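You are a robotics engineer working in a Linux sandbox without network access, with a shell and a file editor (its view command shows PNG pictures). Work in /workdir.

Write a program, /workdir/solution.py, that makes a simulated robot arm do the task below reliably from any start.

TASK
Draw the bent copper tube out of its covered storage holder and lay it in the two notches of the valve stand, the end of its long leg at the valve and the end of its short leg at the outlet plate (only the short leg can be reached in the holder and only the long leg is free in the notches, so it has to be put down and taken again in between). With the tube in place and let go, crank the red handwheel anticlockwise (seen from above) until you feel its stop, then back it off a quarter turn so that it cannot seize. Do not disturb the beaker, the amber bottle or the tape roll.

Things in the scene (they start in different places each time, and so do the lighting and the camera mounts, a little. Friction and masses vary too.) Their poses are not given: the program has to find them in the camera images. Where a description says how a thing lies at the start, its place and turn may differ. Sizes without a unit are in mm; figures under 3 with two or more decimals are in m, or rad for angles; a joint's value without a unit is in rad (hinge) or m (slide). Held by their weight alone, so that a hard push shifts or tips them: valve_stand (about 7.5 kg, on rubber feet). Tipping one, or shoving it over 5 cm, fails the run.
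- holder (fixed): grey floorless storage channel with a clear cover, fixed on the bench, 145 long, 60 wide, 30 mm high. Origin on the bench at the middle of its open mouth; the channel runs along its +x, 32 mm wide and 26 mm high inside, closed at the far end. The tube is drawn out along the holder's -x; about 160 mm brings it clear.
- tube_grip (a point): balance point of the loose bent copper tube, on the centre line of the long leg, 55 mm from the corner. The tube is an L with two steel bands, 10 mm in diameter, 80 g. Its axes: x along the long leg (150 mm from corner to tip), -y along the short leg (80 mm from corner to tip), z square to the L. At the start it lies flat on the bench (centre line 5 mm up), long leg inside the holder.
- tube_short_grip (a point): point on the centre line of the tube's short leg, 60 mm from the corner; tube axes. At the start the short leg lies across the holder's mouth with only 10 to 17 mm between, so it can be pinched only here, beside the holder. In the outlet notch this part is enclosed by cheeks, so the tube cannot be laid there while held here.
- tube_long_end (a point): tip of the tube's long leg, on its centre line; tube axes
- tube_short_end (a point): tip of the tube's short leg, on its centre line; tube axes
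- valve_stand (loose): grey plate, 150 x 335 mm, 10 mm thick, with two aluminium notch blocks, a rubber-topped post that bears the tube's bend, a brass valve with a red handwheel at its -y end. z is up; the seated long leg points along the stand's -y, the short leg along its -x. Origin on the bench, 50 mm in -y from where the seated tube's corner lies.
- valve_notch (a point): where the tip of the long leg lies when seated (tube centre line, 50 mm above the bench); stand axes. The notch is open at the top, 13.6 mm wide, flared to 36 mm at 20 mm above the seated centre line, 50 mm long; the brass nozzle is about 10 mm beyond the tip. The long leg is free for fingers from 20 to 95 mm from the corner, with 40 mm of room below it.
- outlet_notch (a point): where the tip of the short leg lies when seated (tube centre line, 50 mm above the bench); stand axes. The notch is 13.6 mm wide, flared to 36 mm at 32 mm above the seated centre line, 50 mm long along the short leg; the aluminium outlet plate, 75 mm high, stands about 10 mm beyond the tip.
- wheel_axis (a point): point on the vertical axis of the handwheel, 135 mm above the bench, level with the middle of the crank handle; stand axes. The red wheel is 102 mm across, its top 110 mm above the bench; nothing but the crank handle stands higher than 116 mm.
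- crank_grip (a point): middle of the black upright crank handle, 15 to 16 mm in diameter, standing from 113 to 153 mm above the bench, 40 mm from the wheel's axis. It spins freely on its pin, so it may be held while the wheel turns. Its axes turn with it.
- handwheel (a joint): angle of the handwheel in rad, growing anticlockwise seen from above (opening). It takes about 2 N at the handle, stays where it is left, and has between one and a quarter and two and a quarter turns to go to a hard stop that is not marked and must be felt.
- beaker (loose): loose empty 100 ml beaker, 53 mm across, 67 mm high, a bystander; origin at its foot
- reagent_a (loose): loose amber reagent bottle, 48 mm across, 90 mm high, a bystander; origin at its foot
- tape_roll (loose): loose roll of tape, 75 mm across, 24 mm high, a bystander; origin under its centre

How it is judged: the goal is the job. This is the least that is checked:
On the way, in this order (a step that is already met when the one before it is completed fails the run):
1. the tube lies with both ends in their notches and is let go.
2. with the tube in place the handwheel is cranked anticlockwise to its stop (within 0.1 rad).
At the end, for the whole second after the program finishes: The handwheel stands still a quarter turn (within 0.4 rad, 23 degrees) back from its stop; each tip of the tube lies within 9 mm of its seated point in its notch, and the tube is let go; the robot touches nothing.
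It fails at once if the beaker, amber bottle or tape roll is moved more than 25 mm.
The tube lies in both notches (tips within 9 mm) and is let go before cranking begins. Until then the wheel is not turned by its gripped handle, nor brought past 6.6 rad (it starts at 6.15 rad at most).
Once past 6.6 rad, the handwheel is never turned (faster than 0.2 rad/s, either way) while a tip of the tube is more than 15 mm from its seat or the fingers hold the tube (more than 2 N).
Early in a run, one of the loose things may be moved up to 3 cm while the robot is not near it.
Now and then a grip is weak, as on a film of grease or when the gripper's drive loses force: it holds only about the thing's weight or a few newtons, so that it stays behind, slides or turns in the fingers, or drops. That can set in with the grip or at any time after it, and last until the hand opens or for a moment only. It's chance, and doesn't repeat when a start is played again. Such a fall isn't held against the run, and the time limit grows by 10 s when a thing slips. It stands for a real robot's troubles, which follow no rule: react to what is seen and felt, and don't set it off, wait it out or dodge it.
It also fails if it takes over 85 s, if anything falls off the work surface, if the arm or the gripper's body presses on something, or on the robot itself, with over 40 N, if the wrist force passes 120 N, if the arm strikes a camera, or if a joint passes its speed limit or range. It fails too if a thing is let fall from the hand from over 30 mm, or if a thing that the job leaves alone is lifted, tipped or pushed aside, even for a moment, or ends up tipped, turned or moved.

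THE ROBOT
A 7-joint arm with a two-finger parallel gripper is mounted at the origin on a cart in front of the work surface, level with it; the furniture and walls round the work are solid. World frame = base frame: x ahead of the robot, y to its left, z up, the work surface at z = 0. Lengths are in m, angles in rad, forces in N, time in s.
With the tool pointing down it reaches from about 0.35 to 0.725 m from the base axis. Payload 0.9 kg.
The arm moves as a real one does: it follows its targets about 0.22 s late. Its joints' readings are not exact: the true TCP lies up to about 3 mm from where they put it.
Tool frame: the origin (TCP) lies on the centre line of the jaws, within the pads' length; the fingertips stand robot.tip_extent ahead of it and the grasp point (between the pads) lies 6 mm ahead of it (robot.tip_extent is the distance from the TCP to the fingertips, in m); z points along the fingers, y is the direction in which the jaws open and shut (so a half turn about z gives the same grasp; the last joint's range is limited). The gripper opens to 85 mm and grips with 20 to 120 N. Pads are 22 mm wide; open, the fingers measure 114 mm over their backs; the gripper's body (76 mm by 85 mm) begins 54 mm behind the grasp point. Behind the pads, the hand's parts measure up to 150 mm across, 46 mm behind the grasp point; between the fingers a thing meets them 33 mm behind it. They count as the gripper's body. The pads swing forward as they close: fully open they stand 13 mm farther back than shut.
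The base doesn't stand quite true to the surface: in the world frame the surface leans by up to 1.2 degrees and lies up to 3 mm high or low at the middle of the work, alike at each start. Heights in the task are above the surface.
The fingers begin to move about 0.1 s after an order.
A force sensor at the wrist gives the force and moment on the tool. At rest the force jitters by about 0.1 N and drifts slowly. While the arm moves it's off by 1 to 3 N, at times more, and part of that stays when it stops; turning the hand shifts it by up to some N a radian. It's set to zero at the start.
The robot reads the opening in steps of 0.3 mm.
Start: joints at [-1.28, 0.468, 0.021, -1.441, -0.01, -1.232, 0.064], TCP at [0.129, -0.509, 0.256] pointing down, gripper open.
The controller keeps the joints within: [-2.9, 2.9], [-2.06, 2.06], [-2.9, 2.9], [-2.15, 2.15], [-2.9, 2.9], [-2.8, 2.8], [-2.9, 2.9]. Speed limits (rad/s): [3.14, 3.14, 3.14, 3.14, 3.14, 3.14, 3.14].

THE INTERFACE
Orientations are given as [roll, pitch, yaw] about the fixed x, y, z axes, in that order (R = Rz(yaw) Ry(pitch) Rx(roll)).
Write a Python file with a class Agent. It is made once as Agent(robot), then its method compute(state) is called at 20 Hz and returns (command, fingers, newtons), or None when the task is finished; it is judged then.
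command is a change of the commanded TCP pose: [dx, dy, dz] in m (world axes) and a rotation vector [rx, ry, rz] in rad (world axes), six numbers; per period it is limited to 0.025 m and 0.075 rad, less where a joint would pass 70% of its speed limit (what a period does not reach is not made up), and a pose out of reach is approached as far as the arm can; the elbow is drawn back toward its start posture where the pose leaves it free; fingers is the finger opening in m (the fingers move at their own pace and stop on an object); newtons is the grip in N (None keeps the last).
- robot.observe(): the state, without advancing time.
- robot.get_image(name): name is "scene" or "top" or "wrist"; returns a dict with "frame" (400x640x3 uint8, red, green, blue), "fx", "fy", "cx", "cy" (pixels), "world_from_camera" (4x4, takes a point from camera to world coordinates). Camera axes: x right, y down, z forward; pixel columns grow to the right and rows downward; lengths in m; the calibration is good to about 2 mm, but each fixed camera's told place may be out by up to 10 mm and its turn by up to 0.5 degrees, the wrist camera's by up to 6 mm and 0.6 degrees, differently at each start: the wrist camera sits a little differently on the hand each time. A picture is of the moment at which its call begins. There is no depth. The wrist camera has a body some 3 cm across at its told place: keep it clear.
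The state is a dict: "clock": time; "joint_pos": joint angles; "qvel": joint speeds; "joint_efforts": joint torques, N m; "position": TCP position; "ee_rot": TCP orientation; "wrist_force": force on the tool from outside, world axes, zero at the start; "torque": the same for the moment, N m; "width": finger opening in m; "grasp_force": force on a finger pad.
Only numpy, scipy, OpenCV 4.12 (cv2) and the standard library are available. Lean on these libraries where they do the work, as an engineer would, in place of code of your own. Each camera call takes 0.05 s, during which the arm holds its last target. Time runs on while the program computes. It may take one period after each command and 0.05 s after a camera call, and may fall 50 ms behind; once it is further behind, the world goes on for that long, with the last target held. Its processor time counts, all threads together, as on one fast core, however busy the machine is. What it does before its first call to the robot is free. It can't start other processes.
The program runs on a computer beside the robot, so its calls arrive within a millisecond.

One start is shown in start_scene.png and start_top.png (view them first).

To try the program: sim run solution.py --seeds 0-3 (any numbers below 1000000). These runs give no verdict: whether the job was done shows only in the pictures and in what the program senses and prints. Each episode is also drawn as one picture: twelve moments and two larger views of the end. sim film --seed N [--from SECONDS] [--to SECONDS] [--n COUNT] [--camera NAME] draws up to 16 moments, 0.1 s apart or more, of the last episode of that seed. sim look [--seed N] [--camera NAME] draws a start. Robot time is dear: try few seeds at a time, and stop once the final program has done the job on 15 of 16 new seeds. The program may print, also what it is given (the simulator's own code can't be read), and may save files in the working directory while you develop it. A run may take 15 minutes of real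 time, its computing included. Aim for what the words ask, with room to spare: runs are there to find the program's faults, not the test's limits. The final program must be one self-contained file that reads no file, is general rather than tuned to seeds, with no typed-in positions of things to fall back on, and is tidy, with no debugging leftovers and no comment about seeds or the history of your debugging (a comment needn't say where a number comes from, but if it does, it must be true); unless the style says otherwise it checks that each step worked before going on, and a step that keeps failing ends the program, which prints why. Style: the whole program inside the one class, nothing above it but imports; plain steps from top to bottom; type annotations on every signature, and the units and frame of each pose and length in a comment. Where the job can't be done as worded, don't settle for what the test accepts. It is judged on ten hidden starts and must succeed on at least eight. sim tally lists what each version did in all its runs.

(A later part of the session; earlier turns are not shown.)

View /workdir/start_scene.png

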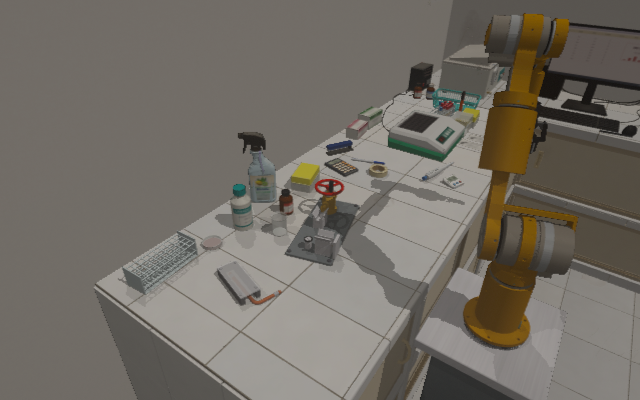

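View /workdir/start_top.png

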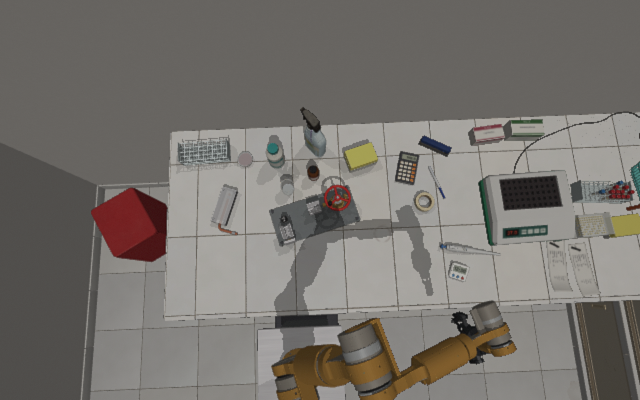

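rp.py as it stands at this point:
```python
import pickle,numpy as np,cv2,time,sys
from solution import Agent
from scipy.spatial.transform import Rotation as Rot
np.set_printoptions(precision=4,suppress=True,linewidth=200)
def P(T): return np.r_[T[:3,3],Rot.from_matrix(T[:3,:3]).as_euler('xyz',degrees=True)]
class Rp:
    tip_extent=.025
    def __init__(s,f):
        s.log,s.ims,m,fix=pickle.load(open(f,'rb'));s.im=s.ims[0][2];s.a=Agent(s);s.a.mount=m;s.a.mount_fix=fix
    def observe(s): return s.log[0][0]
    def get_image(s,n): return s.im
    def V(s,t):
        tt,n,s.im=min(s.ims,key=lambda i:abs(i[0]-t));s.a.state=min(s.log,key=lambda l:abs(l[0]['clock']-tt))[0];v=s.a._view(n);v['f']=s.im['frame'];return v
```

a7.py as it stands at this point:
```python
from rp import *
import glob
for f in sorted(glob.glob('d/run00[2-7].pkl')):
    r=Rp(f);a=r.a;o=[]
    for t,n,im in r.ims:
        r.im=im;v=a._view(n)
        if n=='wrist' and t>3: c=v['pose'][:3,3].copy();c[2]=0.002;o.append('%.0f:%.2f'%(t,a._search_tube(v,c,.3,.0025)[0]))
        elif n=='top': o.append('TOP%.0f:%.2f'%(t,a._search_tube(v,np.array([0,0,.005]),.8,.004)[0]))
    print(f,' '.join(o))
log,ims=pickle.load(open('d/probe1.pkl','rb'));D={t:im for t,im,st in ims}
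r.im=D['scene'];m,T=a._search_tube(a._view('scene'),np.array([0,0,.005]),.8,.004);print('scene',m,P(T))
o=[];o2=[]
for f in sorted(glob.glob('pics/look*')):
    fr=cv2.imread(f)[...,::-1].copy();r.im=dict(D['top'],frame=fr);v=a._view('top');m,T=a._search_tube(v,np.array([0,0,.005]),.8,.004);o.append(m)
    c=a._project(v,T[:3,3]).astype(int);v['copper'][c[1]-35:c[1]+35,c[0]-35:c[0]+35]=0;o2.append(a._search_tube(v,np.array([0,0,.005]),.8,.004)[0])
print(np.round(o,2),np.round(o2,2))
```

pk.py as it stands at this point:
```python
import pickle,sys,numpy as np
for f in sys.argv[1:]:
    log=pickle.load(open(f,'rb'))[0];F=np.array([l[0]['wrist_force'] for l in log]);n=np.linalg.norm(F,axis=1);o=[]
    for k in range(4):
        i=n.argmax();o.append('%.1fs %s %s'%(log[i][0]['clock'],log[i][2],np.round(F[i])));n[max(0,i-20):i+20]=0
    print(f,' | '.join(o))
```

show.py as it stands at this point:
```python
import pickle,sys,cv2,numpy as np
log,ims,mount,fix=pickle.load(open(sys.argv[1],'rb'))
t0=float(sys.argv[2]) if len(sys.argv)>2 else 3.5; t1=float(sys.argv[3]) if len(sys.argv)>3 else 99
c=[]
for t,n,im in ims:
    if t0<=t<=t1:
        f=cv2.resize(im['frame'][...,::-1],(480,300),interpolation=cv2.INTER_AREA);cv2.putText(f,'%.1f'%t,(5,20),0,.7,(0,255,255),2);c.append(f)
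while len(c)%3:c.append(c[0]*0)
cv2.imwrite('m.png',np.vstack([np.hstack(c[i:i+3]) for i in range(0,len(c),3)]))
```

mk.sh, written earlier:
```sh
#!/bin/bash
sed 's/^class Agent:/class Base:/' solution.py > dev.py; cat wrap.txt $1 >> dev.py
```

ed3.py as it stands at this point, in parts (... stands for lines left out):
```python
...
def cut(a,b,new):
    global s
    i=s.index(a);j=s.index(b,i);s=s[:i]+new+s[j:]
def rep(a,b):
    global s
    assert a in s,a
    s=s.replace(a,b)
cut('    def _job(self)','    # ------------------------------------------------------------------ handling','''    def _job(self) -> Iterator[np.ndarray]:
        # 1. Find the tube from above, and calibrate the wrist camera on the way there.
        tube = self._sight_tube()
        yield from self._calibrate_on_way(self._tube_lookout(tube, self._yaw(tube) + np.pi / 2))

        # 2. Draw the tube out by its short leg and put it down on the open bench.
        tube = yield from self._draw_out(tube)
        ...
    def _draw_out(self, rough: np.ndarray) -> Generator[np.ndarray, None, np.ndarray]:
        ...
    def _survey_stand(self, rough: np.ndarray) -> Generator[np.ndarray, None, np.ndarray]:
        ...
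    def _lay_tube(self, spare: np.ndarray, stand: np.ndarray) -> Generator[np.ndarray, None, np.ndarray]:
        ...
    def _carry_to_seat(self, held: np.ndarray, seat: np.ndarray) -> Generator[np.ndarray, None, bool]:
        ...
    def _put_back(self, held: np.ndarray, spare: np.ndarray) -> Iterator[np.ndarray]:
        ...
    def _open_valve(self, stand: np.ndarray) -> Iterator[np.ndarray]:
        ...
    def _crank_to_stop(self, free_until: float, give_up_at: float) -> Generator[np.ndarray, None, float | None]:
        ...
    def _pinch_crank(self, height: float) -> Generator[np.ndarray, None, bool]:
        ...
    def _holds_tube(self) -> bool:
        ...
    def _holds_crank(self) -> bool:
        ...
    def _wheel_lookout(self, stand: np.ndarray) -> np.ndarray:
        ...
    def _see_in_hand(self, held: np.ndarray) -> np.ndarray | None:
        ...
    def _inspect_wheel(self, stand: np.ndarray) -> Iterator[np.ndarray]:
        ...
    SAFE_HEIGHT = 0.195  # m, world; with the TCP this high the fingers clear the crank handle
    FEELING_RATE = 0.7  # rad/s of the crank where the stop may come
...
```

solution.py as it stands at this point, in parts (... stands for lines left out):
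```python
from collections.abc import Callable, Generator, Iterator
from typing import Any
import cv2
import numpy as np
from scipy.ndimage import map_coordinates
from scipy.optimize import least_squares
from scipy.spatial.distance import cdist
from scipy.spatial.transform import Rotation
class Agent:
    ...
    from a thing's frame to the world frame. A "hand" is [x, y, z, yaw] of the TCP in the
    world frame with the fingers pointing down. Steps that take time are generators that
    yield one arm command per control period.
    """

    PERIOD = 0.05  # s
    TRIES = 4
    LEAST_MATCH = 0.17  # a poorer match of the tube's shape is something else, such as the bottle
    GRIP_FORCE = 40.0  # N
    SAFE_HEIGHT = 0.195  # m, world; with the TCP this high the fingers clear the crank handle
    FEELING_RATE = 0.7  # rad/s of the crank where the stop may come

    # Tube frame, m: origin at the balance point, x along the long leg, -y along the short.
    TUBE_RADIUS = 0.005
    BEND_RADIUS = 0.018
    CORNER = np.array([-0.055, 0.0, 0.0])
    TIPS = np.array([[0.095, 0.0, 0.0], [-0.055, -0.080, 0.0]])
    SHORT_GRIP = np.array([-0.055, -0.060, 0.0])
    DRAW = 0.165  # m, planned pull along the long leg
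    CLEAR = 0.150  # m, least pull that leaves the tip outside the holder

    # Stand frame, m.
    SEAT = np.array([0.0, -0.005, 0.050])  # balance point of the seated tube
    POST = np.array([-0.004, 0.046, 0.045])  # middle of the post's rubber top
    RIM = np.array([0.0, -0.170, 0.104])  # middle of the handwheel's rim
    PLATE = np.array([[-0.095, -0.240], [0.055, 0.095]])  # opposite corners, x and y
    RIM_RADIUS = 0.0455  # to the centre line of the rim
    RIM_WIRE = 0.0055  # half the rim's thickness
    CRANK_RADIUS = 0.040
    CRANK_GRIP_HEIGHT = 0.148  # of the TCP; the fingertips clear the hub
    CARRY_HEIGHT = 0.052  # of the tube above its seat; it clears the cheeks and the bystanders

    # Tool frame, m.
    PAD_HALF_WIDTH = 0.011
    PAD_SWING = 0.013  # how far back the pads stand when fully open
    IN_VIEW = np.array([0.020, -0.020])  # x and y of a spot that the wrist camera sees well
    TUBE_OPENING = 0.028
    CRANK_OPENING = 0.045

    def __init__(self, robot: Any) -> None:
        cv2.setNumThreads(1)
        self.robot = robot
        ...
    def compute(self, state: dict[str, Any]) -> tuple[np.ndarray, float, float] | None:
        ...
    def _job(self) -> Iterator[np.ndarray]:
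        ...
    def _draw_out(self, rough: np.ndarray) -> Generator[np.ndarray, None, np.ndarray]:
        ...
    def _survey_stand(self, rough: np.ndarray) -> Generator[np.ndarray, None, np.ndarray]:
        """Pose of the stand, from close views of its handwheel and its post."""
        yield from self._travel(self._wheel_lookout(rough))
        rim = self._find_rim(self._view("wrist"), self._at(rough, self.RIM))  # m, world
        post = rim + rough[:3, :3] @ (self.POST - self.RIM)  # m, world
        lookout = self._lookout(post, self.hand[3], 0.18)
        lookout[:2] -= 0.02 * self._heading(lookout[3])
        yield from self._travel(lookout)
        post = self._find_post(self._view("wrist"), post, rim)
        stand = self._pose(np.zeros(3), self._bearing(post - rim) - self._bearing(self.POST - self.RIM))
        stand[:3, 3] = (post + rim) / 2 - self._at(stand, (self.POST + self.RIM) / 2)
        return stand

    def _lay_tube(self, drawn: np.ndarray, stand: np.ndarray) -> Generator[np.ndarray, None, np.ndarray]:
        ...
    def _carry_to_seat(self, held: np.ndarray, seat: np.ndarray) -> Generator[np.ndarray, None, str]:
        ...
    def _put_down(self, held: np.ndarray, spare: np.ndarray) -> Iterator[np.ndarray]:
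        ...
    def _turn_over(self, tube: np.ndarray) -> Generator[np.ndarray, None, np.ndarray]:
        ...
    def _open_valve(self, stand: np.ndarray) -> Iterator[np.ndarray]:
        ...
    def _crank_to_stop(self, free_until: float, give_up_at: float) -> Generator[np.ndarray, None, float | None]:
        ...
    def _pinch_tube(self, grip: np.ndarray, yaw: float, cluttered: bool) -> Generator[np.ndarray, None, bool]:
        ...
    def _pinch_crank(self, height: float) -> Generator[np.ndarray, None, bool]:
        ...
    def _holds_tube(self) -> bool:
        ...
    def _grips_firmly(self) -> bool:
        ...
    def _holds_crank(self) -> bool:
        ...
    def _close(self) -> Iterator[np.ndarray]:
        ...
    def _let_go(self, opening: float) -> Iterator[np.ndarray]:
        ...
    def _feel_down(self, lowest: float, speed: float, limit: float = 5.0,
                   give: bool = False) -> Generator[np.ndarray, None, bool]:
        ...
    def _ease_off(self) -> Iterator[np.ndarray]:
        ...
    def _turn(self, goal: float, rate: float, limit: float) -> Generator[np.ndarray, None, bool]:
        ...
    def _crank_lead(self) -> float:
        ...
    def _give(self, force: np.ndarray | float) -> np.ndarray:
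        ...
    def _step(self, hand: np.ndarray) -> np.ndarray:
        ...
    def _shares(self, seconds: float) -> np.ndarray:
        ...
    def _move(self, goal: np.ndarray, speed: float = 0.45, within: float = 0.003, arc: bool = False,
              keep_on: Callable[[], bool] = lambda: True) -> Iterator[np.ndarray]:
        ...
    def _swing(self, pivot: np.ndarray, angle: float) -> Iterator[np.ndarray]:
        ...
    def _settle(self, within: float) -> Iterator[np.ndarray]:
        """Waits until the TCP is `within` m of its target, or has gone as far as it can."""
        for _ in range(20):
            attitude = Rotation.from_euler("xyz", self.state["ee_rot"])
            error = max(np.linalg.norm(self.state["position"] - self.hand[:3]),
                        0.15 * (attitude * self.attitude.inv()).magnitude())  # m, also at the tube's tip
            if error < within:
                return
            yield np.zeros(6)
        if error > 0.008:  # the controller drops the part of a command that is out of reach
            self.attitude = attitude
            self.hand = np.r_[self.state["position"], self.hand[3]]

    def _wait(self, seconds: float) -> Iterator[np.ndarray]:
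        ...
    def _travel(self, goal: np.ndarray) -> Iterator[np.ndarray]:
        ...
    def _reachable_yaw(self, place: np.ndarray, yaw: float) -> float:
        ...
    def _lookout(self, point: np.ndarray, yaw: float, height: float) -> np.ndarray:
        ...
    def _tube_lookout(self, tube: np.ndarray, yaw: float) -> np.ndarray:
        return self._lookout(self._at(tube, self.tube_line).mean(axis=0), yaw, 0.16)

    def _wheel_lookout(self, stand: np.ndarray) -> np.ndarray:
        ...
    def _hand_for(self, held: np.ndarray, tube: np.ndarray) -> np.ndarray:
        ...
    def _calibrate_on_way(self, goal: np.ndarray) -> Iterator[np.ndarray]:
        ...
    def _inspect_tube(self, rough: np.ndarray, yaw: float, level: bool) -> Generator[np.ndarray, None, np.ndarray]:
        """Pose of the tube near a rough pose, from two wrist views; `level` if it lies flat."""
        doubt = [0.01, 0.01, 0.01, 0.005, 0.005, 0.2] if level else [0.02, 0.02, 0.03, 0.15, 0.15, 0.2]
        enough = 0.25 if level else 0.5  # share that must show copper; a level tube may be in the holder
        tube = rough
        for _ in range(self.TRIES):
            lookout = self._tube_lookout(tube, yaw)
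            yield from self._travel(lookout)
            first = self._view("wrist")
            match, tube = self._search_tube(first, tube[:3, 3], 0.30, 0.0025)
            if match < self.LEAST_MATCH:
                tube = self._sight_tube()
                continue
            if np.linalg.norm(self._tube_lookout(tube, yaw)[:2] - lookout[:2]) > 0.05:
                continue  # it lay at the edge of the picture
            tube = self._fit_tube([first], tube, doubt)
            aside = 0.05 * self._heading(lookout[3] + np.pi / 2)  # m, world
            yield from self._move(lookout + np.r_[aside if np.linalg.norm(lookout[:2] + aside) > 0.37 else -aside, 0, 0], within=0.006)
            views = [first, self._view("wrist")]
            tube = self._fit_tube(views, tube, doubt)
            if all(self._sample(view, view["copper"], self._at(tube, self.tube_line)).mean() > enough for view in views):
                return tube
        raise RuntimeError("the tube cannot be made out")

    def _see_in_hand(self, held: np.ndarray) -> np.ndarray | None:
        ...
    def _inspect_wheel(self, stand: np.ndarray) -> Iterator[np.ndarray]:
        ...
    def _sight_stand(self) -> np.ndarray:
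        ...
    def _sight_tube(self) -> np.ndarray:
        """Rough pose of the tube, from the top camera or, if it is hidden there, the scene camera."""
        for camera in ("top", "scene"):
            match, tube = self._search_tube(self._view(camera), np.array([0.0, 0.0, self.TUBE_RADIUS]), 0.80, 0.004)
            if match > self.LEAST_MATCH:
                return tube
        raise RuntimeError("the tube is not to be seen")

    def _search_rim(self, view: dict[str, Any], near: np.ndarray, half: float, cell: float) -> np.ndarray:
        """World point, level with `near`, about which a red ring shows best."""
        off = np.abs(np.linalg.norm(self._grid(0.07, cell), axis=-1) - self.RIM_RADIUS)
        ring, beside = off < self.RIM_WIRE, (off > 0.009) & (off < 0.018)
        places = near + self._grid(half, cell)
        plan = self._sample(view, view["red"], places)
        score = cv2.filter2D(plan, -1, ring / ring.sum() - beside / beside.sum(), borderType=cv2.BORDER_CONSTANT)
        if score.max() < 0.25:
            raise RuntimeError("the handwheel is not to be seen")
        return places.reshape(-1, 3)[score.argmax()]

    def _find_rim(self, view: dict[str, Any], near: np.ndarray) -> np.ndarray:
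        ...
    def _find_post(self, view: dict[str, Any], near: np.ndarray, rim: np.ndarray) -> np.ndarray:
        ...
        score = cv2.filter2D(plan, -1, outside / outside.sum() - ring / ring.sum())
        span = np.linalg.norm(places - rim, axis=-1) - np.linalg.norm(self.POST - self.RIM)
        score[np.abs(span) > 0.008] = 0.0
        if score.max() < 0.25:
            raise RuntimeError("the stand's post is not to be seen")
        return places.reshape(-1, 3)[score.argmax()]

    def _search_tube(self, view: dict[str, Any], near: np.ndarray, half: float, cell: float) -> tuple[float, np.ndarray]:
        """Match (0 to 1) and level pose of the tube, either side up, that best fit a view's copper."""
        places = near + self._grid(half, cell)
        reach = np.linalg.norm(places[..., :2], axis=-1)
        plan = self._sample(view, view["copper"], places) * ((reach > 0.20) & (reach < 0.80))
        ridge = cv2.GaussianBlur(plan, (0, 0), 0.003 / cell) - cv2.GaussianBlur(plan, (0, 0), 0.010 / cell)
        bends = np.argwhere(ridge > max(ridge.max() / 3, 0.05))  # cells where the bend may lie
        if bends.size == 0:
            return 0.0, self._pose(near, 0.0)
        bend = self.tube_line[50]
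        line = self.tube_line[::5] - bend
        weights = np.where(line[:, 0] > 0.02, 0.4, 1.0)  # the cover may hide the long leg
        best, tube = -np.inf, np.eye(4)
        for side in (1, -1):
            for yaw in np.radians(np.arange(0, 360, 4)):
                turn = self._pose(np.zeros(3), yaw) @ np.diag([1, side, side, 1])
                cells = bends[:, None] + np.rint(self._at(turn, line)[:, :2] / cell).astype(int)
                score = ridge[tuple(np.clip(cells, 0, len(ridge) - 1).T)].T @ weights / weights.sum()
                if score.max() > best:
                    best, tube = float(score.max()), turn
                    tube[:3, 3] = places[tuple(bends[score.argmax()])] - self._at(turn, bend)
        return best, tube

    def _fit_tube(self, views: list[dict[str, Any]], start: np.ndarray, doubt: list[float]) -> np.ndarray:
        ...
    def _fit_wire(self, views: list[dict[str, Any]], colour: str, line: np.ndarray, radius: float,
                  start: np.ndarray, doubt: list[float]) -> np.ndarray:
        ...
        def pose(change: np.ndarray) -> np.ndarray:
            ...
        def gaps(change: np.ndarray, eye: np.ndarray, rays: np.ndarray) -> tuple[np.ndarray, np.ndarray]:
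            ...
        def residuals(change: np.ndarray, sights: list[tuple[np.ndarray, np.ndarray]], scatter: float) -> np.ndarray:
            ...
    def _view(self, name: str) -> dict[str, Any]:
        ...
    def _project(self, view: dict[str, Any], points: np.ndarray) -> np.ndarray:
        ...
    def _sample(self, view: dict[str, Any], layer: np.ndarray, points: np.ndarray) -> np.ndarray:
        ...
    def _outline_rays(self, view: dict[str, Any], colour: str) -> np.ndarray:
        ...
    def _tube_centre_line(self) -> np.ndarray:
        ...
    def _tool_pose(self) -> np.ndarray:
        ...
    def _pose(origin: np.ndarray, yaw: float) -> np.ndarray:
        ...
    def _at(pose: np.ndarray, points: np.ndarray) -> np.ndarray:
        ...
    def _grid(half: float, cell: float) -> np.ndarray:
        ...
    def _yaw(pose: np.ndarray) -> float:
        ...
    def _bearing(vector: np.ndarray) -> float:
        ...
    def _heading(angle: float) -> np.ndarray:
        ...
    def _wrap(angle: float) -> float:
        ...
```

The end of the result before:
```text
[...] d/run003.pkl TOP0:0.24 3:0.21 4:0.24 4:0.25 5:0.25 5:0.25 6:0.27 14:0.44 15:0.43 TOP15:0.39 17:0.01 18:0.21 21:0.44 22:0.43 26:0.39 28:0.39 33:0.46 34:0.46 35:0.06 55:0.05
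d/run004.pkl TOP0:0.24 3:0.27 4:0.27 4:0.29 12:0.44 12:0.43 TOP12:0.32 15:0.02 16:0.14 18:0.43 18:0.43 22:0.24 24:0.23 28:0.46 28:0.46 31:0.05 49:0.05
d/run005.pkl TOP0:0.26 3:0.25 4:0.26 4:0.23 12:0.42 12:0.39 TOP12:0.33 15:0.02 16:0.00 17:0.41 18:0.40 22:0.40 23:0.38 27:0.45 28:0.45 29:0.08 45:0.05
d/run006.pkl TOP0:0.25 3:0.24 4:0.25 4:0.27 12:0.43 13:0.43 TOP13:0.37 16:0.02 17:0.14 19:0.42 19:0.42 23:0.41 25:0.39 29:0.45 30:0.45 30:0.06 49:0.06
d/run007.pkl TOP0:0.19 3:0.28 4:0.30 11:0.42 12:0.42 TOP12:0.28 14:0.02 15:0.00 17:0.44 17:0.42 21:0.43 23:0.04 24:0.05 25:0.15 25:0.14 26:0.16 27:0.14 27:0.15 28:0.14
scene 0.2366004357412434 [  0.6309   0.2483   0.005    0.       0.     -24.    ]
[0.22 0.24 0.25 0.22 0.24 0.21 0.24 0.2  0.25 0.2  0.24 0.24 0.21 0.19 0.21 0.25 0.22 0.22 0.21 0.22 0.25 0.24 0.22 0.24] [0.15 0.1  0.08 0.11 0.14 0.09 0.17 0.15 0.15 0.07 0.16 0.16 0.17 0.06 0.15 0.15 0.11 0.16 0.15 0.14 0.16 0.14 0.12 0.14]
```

```bash
cd /workdir; cat > a8.py <<'E'
from rp import *
import glob
def hsv(f):
    f=f.astype('f');p=f[::5,::5].reshape(-1,3);l=p.sum(1);w=np.median(p[l>=np.percentile(l,85)],0);return cv2.cvtColor(f/w,cv2.COLOR_RGB2HSV)
def st(h,m): return ' '.join(str(np.percentile(h[m][:,k],[5,50,95]).round(2)) for k in range(3))
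for f,tb,tt in (('d/run007.pkl',24.8,21.2),('d/run003.pkl',18.2,28.5),('d/run002.pkl',41.3,27),('d/run006.pkl',16.6,25.4),('d/run000.pkl',5.7,25),('d/run004.pkl',15.9,24.2)):
    r=Rp(f)
    for n,t in(('bottle',tb),('tube  ',tt)):
        v=r.V(t);print(f,n,st(hsv(v['f']),cv2.erode((v['copper']>.5).astype('uint8'),np.ones((3,3)))>0))
log,ims=pickle.load(open('d/probe1.pkl','rb'));D={t:im for t,im,s in ims};a=r.a
for f in sorted(glob.glob('pics/look*'))[::2]:
    fr=cv2.imread(f)[...,::-1].copy();r.im=dict(D['top'],frame=fr);v=a._view('top');m,T=a._search_tube(v,np.array([0,0,.005]),.8,.004);c=a._project(v,T[:3,3]).astype(int)
    k=np.zeros((400,640),bool);k[c[1]-35:c[1]+35,c[0]-35:c[0]+35]=1;b=np.zeros_like(k);b[120:200,280:345]=1;h=hsv(fr)
    print('T',st(h,k&(v['copper']>.5)),' B',st(h,b&(v['copper']>.5)) if (b&(v['copper']>.5)).any() else '')
E
python3 a8.py
```

```text
d/run007.pkl bottle [19.31 22.23 23.84] [0.69 0.78 0.88] [0.3  0.35 0.41]
d/run007.pkl tube   [15.29 17.94 20.53] [0.57 0.61 0.67] [0.37 0.5  0.68]
d/run003.pkl bottle [19.06 21.99 23.58] [0.69 0.76 0.82] [0.29 0.37 0.41]
d/run003.pkl tube   [16.41 17.78 19.83] [0.55 0.58 0.6 ] [0.53 0.9  1.04]
d/run002.pkl bottle [18.03 21.57 23.59] [0.74 0.83 0.94] [0.3  0.35 0.37]
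d/run002.pkl tube   [17.13 19.46 21.56] [0.61 0.64 0.7 ] [0.36 0.67 0.97]
d/run006.pkl bottle [20.39 22.41 23.81] [0.68 0.76 0.83] [0.33 0.44 0.47]
d/run006.pkl tube   [14.35 16.36 17.97] [0.49 0.53 0.56] [0.46 0.5  1.01]
d/run000.pkl bottle [12.49 16.02 19.14] [0.32 0.35 0.4 ] [0.37 0.4  0.42]
d/run000.pkl tube   [13.39 16.56 19.55] [0.35 0.43 0.52] [0.43 0.49 0.83]
d/run004.pkl bottle [18.35 21.2  23.61] [0.74 0.82 0.91] [0.31 0.35 0.37]
d/run004.pkl tube   [17.6  19.13 20.66] [0.6  0.62 0.65] [0.38 0.49 0.97]
T [14.75 17.04 19.34] [0.29 0.47 0.58] [0.71 0.81 0.92]  B [15.86 21.76 23.72] [0.34 0.69 0.73] [0.27 0.34 0.37]
T [14.04 16.22 17.43] [0.35 0.49 0.54] [0.66 0.76 0.83]  B [11.91 21.12 22.92] [0.37 0.65 0.71] [0.27 0.38 0.73]
T [15.52 17.89 19.74] [0.31 0.51 0.58] [0.68 0.88 0.94]  B [14.14 21.23 23.47] [0.32 0.69 0.76] [0.26 0.33 0.41]
T [13.17 15.45 17.02] [0.3  0.42 0.54] [0.68 0.73 0.79]  B [14.98 21.68 23.57] [0.34 0.64 0.71] [0.26 0.35 0.39]
T [14.27 15.75 17.15] [0.34 0.48 0.56] [0.61 0.9  1.02]  B [12.04 20.89 23.47] [0.31 0.61 0.69] [0.27 0.41 0.5 ]
T [16.31 18.9  22.06] [0.31 0.53 0.59] [0.64 0.86 0.94]  B [14.36 21.03 23.26] [0.32 0.68 0.74] [0.26 0.38 0.43]
T [16.67 18.31 23.78] [0.3  0.46 0.53] [0.63 0.92 0.97]  B [16.73 21.53 23.35] [0.33 0.67 0.77] [0.29 0.35 0.41]
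T [15.37 16.73 17.95] [0.3  0.47 0.52] [0.69 0.8  0.88]  B [15.65 17.86 20.61] [0.29 0.39 0.42] [0.33 0.41 0.44]
T [17.35 18.67 19.74] [0.32 0.49 0.56] [0.54 0.79 0.87]  B [10.79 20.26 23.11] [0.33 0.65 0.7 ] [0.26 0.33 0.68]
T [17.77 18.75 19.97] [0.29 0.44 0.49] [0.64 0.8  0.89]  B [15.52 18.63 20.46] [0.29 0.39 0.48] [0.32 0.39 0.43]
T [15.84 18.92 23.33] [0.32 0.47 0.53] [0.75 0.94 0.98]  B [16.02 22.3  23.76] [0.37 0.7  0.74] [0.27 0.39 0.44]
T [14.68 16.17 16.93] [0.31 0.4  0.47] [0.79 0.85 0.9 ]  B [14.44 17.4  19.13] [0.29 0.32 0.35] [0.39 0.43 0.45]
```

```bash
cd /workdir; cat > ed8.py <<'E'
exec(open('ed3.py').read().split("cut('    def _job")[0])
rep('''        plan = self._sample(view, view["copper"], places) * (''','''        copper = view["copper"] * np.minimum(view["value"] / 0.7, 1.0)  # the amber bottle is darker
        plan = self._sample(view, copper, places) * (''')
rep("LEAST_MATCH = 0.17","LEAST_MATCH = 0.13")
rep("if match < self.LEAST_MATCH:","if match < self.LEAST_MATCH and not level:")
open('solution.py','w').write(s)
E
python3 ed8.py; python3 a7.py; ./mk.sh h.txt; sim run dev.py --seeds 25
```

```text
d/run002.pkl TOP0:0.24 3:0.00 4:0.18 4:0.27 5:0.27 5:0.27 6:0.24 14:0.43 15:0.38 TOP15:0.26 18:0.01 20:0.07 22:0.39 23:0.36 27:0.21 30:0.20 40:0.01 41:0.07 43:0.42 44:0.41 45:0.38
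d/run003.pkl TOP0:0.24 3:0.20 4:0.23 4:0.23 5:0.24 5:0.24 6:0.26 14:0.40 15:0.40 TOP15:0.37 17:0.01 18:0.10 21:0.41 22:0.39 26:0.39 28:0.39 33:0.45 34:0.44 35:0.05 55:0.05
d/run004.pkl TOP0:0.24 3:0.26 4:0.27 4:0.24 12:0.43 12:0.38 TOP12:0.27 15:0.01 16:0.07 18:0.40 18:0.35 22:0.22 24:0.20 28:0.41 28:0.44 31:0.05 49:0.04
d/run005.pkl TOP0:0.26 3:0.25 4:0.24 4:0.18 12:0.30 12:0.26 TOP12:0.21 15:0.01 16:0.00 17:0.27 18:0.31 22:0.24 23:0.37 27:0.44 28:0.42 29:0.07 45:0.05
d/run006.pkl TOP0:0.25 3:0.24 4:0.25 4:0.27 12:0.42 13:0.41 TOP13:0.37 16:0.02 17:0.08 19:0.41 19:0.41 23:0.39 25:0.33 29:0.42 30:0.41 30:0.05 49:0.05
d/run007.pkl TOP0:0.18 3:0.23 4:0.25 11:0.42 12:0.41 TOP12:0.28 14:0.01 15:0.00 17:0.42 17:0.41 21:0.33 23:0.03 24:0.03 25:0.08 25:0.07 26:0.08 27:0.06 27:0.07 28:0.06
scene 0.2216923549830609 [  0.6349   0.2483   0.005    0.       0.     -24.    ]
[0.22 0.24 0.25 0.22 0.24 0.21 0.24 0.2  0.25 0.2  0.24 0.23 0.21 0.18 0.21 0.24 0.21 0.22 0.2  0.21 0.25 0.24 0.22 0.22] [0.07 0.06 0.06 0.08 0.08 0.05 0.08 0.09 0.09 0.06 0.09 0.09 0.08 0.04 0.09 0.07 0.05 0.08 0.08 0.08 0.09 0.07 0.07 0.07]
seed 25: ran (56.9 s, 0.15 s of it while the program computed)
  peaks (forces smoothed over 0.04 s; joint_speed as a share of its limit): {'wrist_N': 19.6, 'joint_speed': 0.39}
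  printed:
    0.1 _sight_tube [  0.6251   0.1784   0.005    0.       0.     -12.    ]
    3.6 _inspect_tube [  0.6364   0.1851   0.0014  -0.0388  -0.0158 -15.2007] tcp [0.5878 0.1516 0.1952] w28.2 a0.00
    6.5 _pinch_tube True tcp [0.5677 0.1414 0.0249] w8.0 a0.00
    11.7 _inspect_tube [  0.4749   0.2279  -0.0006   0.0847  -0.1228 -15.4857] tcp [0.4379 0.2044 0.1952] w27.8 a0.00
    11.7 _sight_stand [ 0.4699 -0.2261  0.      0.      0.     -2.    ]
    15.1 _survey_stand [ 0.4805 -0.2222 -0.0014  0.      0.     -2.9235] tcp [ 0.4955 -0.2216  0.224 ] w27.8 a0.00
    17.3 _inspect_tube [  0.473    0.2245  -0.       0.0059  -0.0941 -15.4387] tcp [0.4776 0.186  0.1951] w27.8 a0.00
    20.2 _pinch_tube True tcp [0.4729 0.2242 0.0218] w8.0 a0.00
    21.0 _see_in_hand [  -0.0008    0.0002    0.0236  177.6405    0.4478 -179.9091]
    21.57 WEAK 1
    21.9 HOOK ended _carry_to_seat [0.5244 0.0539 0.1258]
    22.4 _see_in_hand None
    22.4 _carry_to_seat slipping tcp [ 0.522  -0.0859  0.1249] w0.0 a0.00
    25.7 _inspect_tube [  0.5254   0.1074  -0.0005  -1.7173  -1.3164 -44.7409] tcp [0.4948 0.0756 0.1949] w27.8 a0.00
    The tube is not seated (dropped).
    28.9 _pinch_tube True tcp [0.5241 0.1067 0.0232] w8.0 a0.00
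    29.27 firm 41
    29.7 _see_in_hand [  -0.0025    0.0003    0.0247  176.4556    1.4837 -179.6134]
    31.2 _see_in_hand [  -0.0025    0.0004    0.0252  176.1362    1.4423 -179.6913]
    33.5 _carry_to_seat lowered tcp [ 0.4803 -0.2253  0.0688] w8.0 a0.00
    35.4 _inspect_tube [  0.48    -0.2265   0.0464  -2.5914  -0.1567 -92.538 ] tcp [ 0.443  -0.2375  0.2105] w27.8 a0.00
    36.4 _inspect_wheel None tcp [ 0.4889 -0.4094  0.2431] w45.1 a2.04
    43.5 _turn False tcp [ 0.4316 -0.3872  0.1477] w13.8 a9.53
    50.5 _turn True tcp [ 0.4785 -0.3526  0.1485] w13.8 a13.97
    51.9 _turn True tcp [ 0.4786 -0.3529  0.1483] w13.8 a13.98
    51.9 _crank_to_stop 13.97701588430529 tcp [ 0.4786 -0.3529  0.1483] w13.8 a13.98
    53.5 _turn False tcp [ 0.5117 -0.3911  0.1491] w13.8 a12.37
    54.0 _turn False tcp [ 0.5113 -0.3981  0.1491] w13.8 a12.32
    55.5 _inspect_wheel None tcp [ 0.4931 -0.413   0.2379] w45.1 a12.37
    Done: the tube is seated and the valve stands a quarter turn from its stop.
    d/run008.pkl shift [0.003  0.0037 0.0012] maxq [1.2796 0.8452 0.56   1.941  0.3736 1.4031 2.3432]
seed 25 drawn, picture: /workdir/pics/film_11_25.png
1 run
```

```bash
cd /workdir; cat > h.txt <<'E'
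def _lt(s,drawn,stand):
    tube=yield from s._inspect_tube(drawn,s.hand[3],True)
    tube=yield from s._turn_over(tube)
    return (yield from Base._lay_tube(s,tube,stand))
Agent._lay_tube=_lt
def _ov(s,stand): yield np.zeros(6)
Agent._open_valve=_ov
E
./mk.sh h.txt; sim run dev.py --seeds 20; python3 pk.py d/run009.pkl
```

```text
seed 20: ran (81.7 s, 0.05 s of it while the program computed)
  peaks (forces smoothed over 0.04 s; joint_speed as a share of its limit): {'wrist_N': 21.59, 'joint_speed': 0.64}
  printed:
    0.1 _sight_tube [ 0.5774  0.3613  0.005   0.      0.     -4.    ]
    4.2 _inspect_tube [ 0.5816  0.3753  0.0022 -0.0255 -0.0093 -5.1733] tcp [0.5441 0.3298 0.195 ] w28.2 a0.00
    7.3 _pinch_tube True tcp [0.5215 0.3203 0.023 ] w8.0 a0.00
    12.6 _inspect_tube [ 0.4154  0.3882 -0.003   0.0687 -0.1221 -5.3604] tcp [0.3824 0.3598 0.1952] w27.8 a0.00
    12.6 _sight_stand [ 0.5523 -0.2037  0.      0.      0.      8.    ]
    16.4 _survey_stand [ 0.5553 -0.1911  0.0002  0.      0.      7.0436] tcp [ 0.5701 -0.1883  0.2256] w27.8 a0.00
    18.9 _inspect_tube [ 0.4154  0.3882 -0.0025  0.0478 -0.1252 -5.3606] tcp [0.3854 0.3513 0.1962] w27.8 a0.00
    36.9 _inspect_tube [   0.4158    0.3986   -0.0035 -178.5041   -2.0516   -3.8814] tcp [0.4275 0.3744 0.1929] w27.8 a0.00
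    36.9 _turn_over [   0.4158    0.3986   -0.0035 -178.5041   -2.0516   -3.8814] tcp [0.4275 0.3744 0.1929] w27.8 a0.00
    38.1 _inspect_tube [  0.4157   0.3987  -0.0023 179.9846  -0.1836  -3.9193] tcp [0.4277 0.385  0.1927] w27.8 a0.00
    41.5 _pinch_tube True tcp [0.4163 0.3965 0.0194] w8.0 a0.00
    46.4 _put_down None tcp [0.4176 0.3967 0.0195] w8.0 a0.00
    50.5 _inspect_tube [  0.4159   0.3978  -0.0036 177.7334   0.3306  43.72  ] tcp [0.369  0.4063 0.1933] w27.8 a0.00
    65.2 _inspect_tube [ 0.4201  0.3914 -0.0026  0.8621  0.211  43.1403] tcp [0.3871 0.3879 0.1924] w27.8 a0.00
    65.2 _turn_over [ 0.4201  0.3914 -0.0026  0.8621  0.211  43.1403] tcp [0.3871 0.3879 0.1924] w27.8 a0.00
    The tube is not seated (upside down).
    69.2 _pinch_tube True tcp [0.4222 0.3883 0.0196] w8.0 a0.00
    70.0 _see_in_hand [   0.0032   -0.0011    0.0227 -175.1762    1.9553    0.0162]
    72.8 _see_in_hand [   0.0019    0.0001    0.0219 -176.0127    1.9384    0.2699]
    74.9 _carry_to_seat lowered tcp [ 0.5555 -0.1961  0.0703] w8.0 a0.00
    Stopped: the tube cannot be made out.
    d/run009.pkl shift [-0.0003  0.      0.0034] maxq [1.3894 1.5747 0.6195 2.0828 1.6923 2.326  2.8707]
seed 20 drawn, picture: /workdir/pics/film_12_20.png
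1 run
d/run009.pkl 68.4s _pinch_tube [-7. -6. 21.] | 75.0s  [-3.  3. 20.] | 45.9s _put_down [-3. -3. 19.] | 41.4s _pinch_tube [-2. -7. 17.]
```

```bash
cd /workdir; python3 show.py d/run009.pkl 69; sim film --seed 20 --from 50.5 --to 63 --n 16 --camera scene; python3 - <<'E'
import pickle,numpy as np
np.set_printoptions(precision=2,suppress=True,linewidth=200)
log=pickle.load(open('d/run009.pkl','rb'))[0]
for st,h,ph,_ in [l for l in log if 50<l[0]['clock']<64][::8]: print('%.1f'%st['clock'],ph,h*[1000,1000,1000,1],st['position']*1000,st['joint_pos'],st['wrist_force'],round(st['width']*1000,1))
E
```

View /workdir/m.png

```text
picture: /workdir/pics/part_0_20.png
50.0 _inspect_tube [392.33 384.05 195.     0.76] [399.96 373.95 192.56] [ 0.97  0.66 -0.28 -1.36  0.18 -1.18 -0.1 ] [-1.   -3.05 -0.33] 27.8
50.5 _inspect_tube [366.39 411.13 195.     0.76] [374.01 401.4  193.41] [ 1.01  0.65 -0.24 -1.36  0.16 -1.18 -0.01] [-2.72 -3.21 -0.68] 27.8
50.9 _turn_over [361.27 408.44 179.28   1.07] [364.27 409.71 190.65] [ 1.01  0.64 -0.19 -1.38  0.12 -1.16 -0.01] [-1.01 -2.61  0.86] 27.8
51.3 _turn_over [352.16 403.65 151.32   1.62] [356.87 405.64 167.7 ] [ 0.96  0.62 -0.07 -1.48  0.03 -1.08 -0.38] [ 1.11 -3.22  0.58] 27.8
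51.7 _turn_over [343.05 398.86 123.37   2.16] [347.88 400.82 139.91] [ 0.9   0.61  0.05 -1.59 -0.07 -0.97 -0.83] [-0.66 -5.22 -0.37] 27.8
52.1 _turn_over [340.2  397.36 114.63   2.33] [339.81 396.72 116.35] [ 0.85  0.6   0.13 -1.68 -0.14 -0.88 -1.21] [ 1.47 -3.65 -0.03] 27.8
52.5 _turn_over [340.2  397.36 114.63   2.33] [338.9  394.64 113.15] [ 0.98  0.63  0.04 -1.67 -0.26 -0.9  -1.15] [ 1.08 -2.79  0.63] 27.8
52.9 _turn_over [340.2  397.36 114.63   2.33] [338.26 394.87 112.04] [ 1.23  0.75 -0.11 -1.61 -0.46 -1.03 -0.91] [ 0.79 -2.37  0.82] 27.8
53.3 _turn_over [338.74 398.89  91.87   2.33] [338.68 395.85 110.83] [ 1.35  0.87 -0.2  -1.56 -0.57 -1.14 -0.79] [ 1.11 -2.61  1.28] 27.8
53.7 _turn_over [334.64 403.18  28.15   2.33] [336.5  398.83  64.02] [ 1.37  0.96 -0.21 -1.55 -0.58 -1.09 -0.73] [ 0.52 -1.93  1.47] 27.8
54.1 _turn_over [334.34 403.49  23.6    2.33] [333.86 401.76  23.93] [ 1.37  1.04 -0.21 -1.54 -0.58 -1.04 -0.68] [ 1.06 -2.53  1.34] 27.8
54.5 _turn_over [334.34 403.49  23.6    2.33] [333.84 402.08  22.14] [ 1.38  1.04 -0.21 -1.54 -0.57 -1.03 -0.68] [ 0.86 -2.28  1.42] 27.8
54.9 _turn_over [334.34 403.49  22.6    2.33] [333.66 401.93  21.82] [ 1.38  1.04 -0.22 -1.54 -0.57 -1.03 -0.69] [ 1.   -2.55  1.52] 27.8
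55.3 _turn_over [334.34 403.49  18.6    2.33] [333.63 401.87  19.33] [ 1.38  1.05 -0.22 -1.54 -0.56 -1.02 -0.69] [ 1.18 -2.66  1.33] 27.8
55.7 _turn_over [334.34 403.49  14.6    2.33] [333.63 401.9   15.37] [ 1.38  1.06 -0.23 -1.54 -0.56 -1.02 -0.69] [ 0.82 -2.56  1.61] 27.8
56.1 _turn_over [334.34 403.49  16.68   2.33] [333.65 401.98  14.88] [ 1.39  1.06 -0.23 -1.54 -0.56 -1.02 -0.69] [-1.67 -2.4   7.43] 27.8
56.5 _turn_over [334.34 403.49  16.83   2.33] [334.64 403.1   15.38] [ 1.39  1.06 -0.23 -1.53 -0.56 -1.01 -0.69] [ 1.92 -0.83  5.76] 7.7
56.9 _turn_over [337.02 400.69  28.99   2.33] [332.8  401.4   16.58] [ 1.39  1.05 -0.23 -1.54 -0.54 -1.01 -0.71] [ 0.22 -2.31  0.49] 7.7
57.3 _turn_over [346.57 390.71  46.91   2.33] [338.33 395.33  32.24] [ 1.24  0.89 -0.15 -1.64 -0.44 -0.86 -0.87] [ 0.4  -3.63  1.75] 7.7
57.7 _turn_over [359.84 376.83  58.88   2.33] [349.18 383.8   48.09] [ 0.92  0.73  0.05 -1.72 -0.23 -0.74 -1.2 ] [ 2.37 -2.01  2.66] 7.7
58.1 _turn_over [375.17 360.81  63.38   2.33] [363.34 369.08  58.23] [ 0.53  0.68  0.3  -1.74  0.05 -0.75 -1.61] [ 1.6  -2.72  2.55] 7.7
58.5 _turn_over [390.62 344.66  59.84   2.33] [378.41 352.99  61.56] [ 0.19  0.77  0.5  -1.68  0.3  -0.89 -1.95] [ 2.1  -5.18  7.89] 7.7
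58.9 _turn_over [400.29 334.56  52.94   2.33] [393.7  338.89  57.15] [-0.02  0.96  0.6  -1.55  0.43 -1.11 -2.16] [ 2.37 -5.91 10.95] 7.7
59.3 _turn_over [400.29 334.56  52.94   2.33] [398.76 334.34  53.62] [-0.06  1.04  0.62 -1.5   0.48 -1.19 -2.22] [ 1.74 -3.06 -0.02] 7.7
59.7 _turn_over [400.29 334.56  52.94   2.33] [399.37 333.1   52.85] [-0.05  1.05  0.59 -1.48  0.5  -1.21 -2.23] [ 1.96 -4.63  6.61] 7.7
60.1 _turn_over [400.29 334.56  52.94   2.33] [399.02 332.83  51.85] [-0.04  1.05  0.57 -1.48  0.51 -1.22 -2.25] [ 0.88 -3.64 -2.81] 13.4
60.5 _turn_over [400.29 334.56  55.27   2.33] [399.15 332.91  50.01] [-0.02  1.05  0.55 -1.47  0.53 -1.22 -2.26] [ 1.41 -3.52 -2.53] 27.8
60.9 _turn_over [400.29 334.56 141.65   2.33] [401.35 333.46  77.56] [-0.02  1.    0.54 -1.47  0.55 -1.26 -2.24] [ 2.   -3.48 -2.56] 27.8
61.3 _turn_over [400.29 334.56 165.     2.33] [399.17 333.48 154.6 ] [-0.02  0.86  0.54 -1.48  0.6  -1.35 -2.17] [ 1.64 -2.81 -1.96] 27.8
61.7 _turn_over [400.29 334.56 165.     2.33] [400.24 333.36 163.  ] [ 0.06  0.75  0.47 -1.5   0.53 -1.29 -2.1 ] [ 1.11 -4.09 -1.87] 27.8
62.1 _turn_over [400.29 334.56 165.     2.33] [399.55 333.44 162.97] [ 0.27  0.61  0.34 -1.55  0.36 -1.14 -1.94] [ 3.3  -3.84 -1.71] 27.8
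62.5 _turn_over [400.29 334.56 165.     2.33] [399.37 332.98 162.95] [ 0.54  0.54  0.18 -1.6   0.1  -1.02 -1.69] [ 2.81 -3.69 -0.15] 27.8
62.9 _inspect_tube [400.29 334.56 210.     2.33] [397.67 332.8  170.34] [ 0.71  0.53  0.08 -1.61 -0.07 -1.   -1.52] [ 1.77 -3.71 -1.28] 27.8
63.3 _inspect_tube [405.07 339.49 206.41   1.96] [401.36 333.12 207.9 ] [ 0.74  0.5   0.05 -1.55 -0.07 -1.09 -1.44] [ 1.81 -3.64  0.62] 27.8
63.7 _inspect_tube [411.99 346.68 201.2    1.41] [407.37 339.33 205.58] [ 0.8   0.54 -0.05 -1.49 -0.01 -1.12 -1.01] [ 0.81 -2.46 -0.43] 27.8
```

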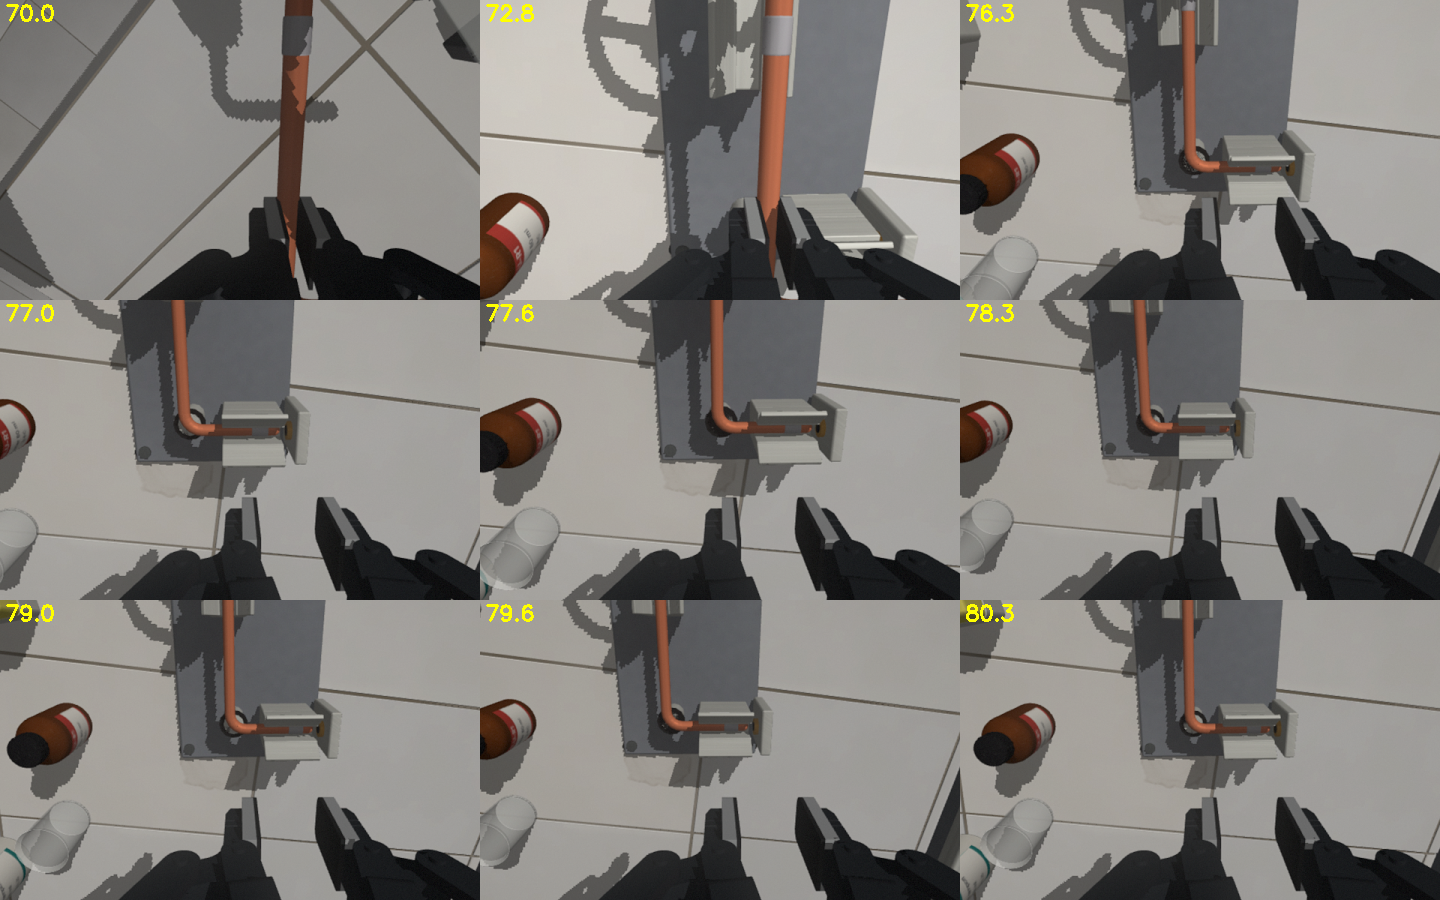

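View /workdir/pics/part_0_20.png

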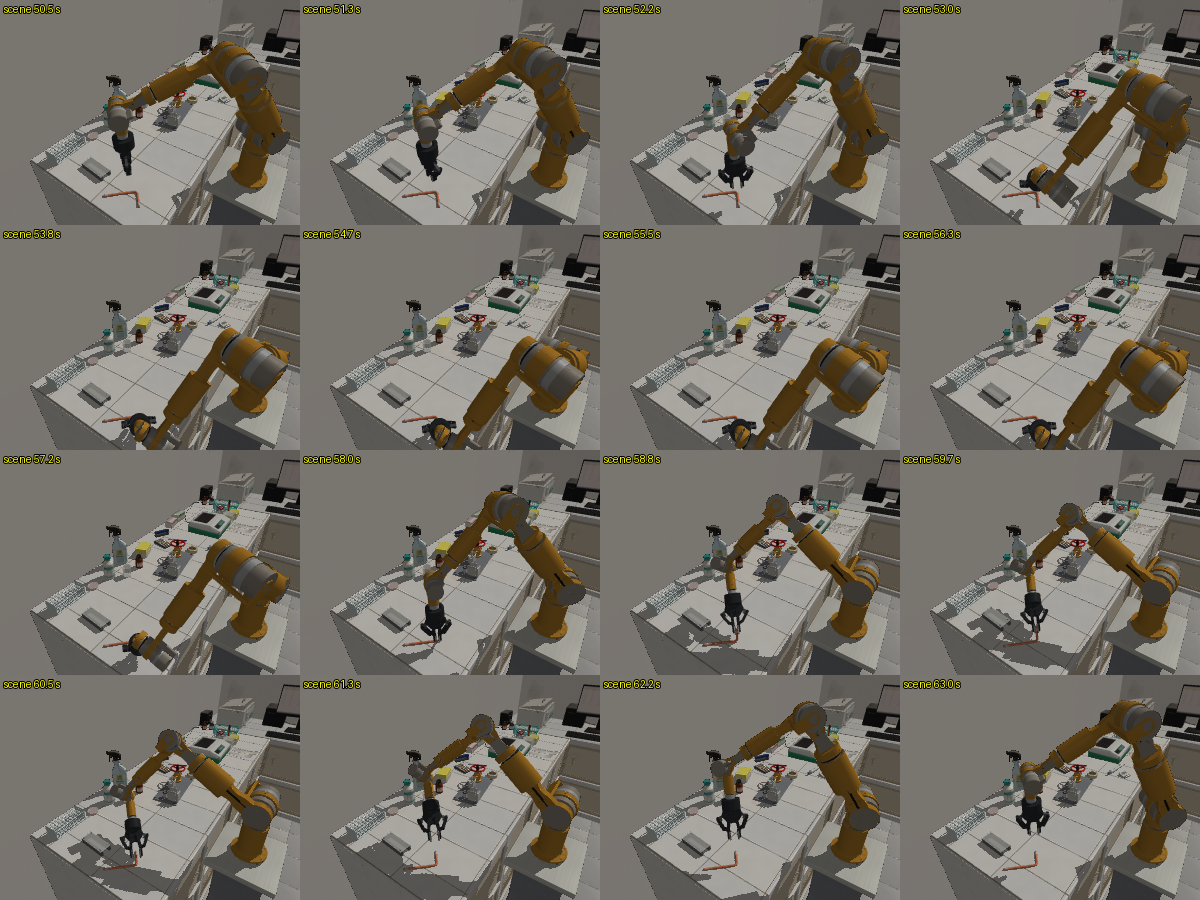

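```bash
cd /workdir; cat > ed9.py <<'E'
exec(open('ed3.py').read().split("cut('    def _job")[0])
rep('''        return self._lookout(self._at(tube, self.tube_line).mean(axis=0), yaw, 0.16)''','''        return self._lookout(self._at(tube, self.MIDDLE), yaw, 0.19)''')
rep('''    DRAW = 0.165''','''    MIDDLE = np.array([0.015, -0.025, 0.0])  # of its outline
    DRAW = 0.165''')
rep("IN_VIEW = np.array([0.020, -0.020])","IN_VIEW = np.array([0.012, -0.020])")
rep("lookout[:2] -= 0.02 *","lookout[:2] -= 0.03 *")
rep('''half: float, cell: float) -> tuple[float, np.ndarray]:
        """Match (0 to 1) and level pose of the tube, either side up, that best fit a view's copper."""''','''half: float,
                     cell: float) -> tuple[float, np.ndarray]:
        """Match (0 to 1) and level pose of the tube, either side up, that best fit a view's copper."""''')
rep("if error > 0.008:","if error > 0.004:")
open('solution.py','w').write(s)
E
python3 ed9.py; cat > a9.py <<'E'
from rp import *
r=Rp('d/run009.pkl');a=r.a
for t in(76.3,77,77.6,78.3):
    v=r.V(t);m,T=a._search_tube(v,np.array([.556,-.196,.05]),.3,.0025);print(t,m,P(T))
vs=[r.V(76.3),r.V(77)];T=a._pose(np.array([.556,-.196,.05]),np.radians(-83));T=a._fit_tube(vs,T,[0.02, 0.02, 0.03, 0.15, 0.15, 0.2]);print(P(T),[a._sample(v,v['copper'],a._at(T,a.tube_line)).mean() for v in vs])
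cv2.imwrite('m.png',np.hstack([v['copper']*255 for v in vs]))
f=vs[0]['f'];print(f[222,335:375:4])
E
python3 a9.py
```

View /workdir/m.png

```text
76.3 0.36102658297926626 [   0.4941   -0.1481    0.05   -180.        0.     -172.    ]
77 0.36983641703087433 [   0.4941   -0.1481    0.05   -180.        0.     -172.    ]
77.6 0.3682147321556023 [   0.4941   -0.1506    0.05   -180.        0.     -172.    ]
78.3 0.37463996829757906 [   0.4941   -0.1481    0.05   -180.        0.     -172.    ]
[  0.5565  -0.1953   0.0478   4.0003  -1.3454 -82.7399] [np.float32(0.72848004), np.float32(0.73103356)]
[[197 115  81]
 [198 115  83]
 [198 115  81]
 [101  64  47]
 [103  65  48]
 [ 98  57  40]
 [ 89  74  68]
 [ 86  73  68]
 [ 87  74  70]
 [103  89  83]]
[ WARN:0@0.725] global loadsave.cpp:1063 imwrite_ Unsupported depth image for selected encoder is fallbacked to CV_8U.
```

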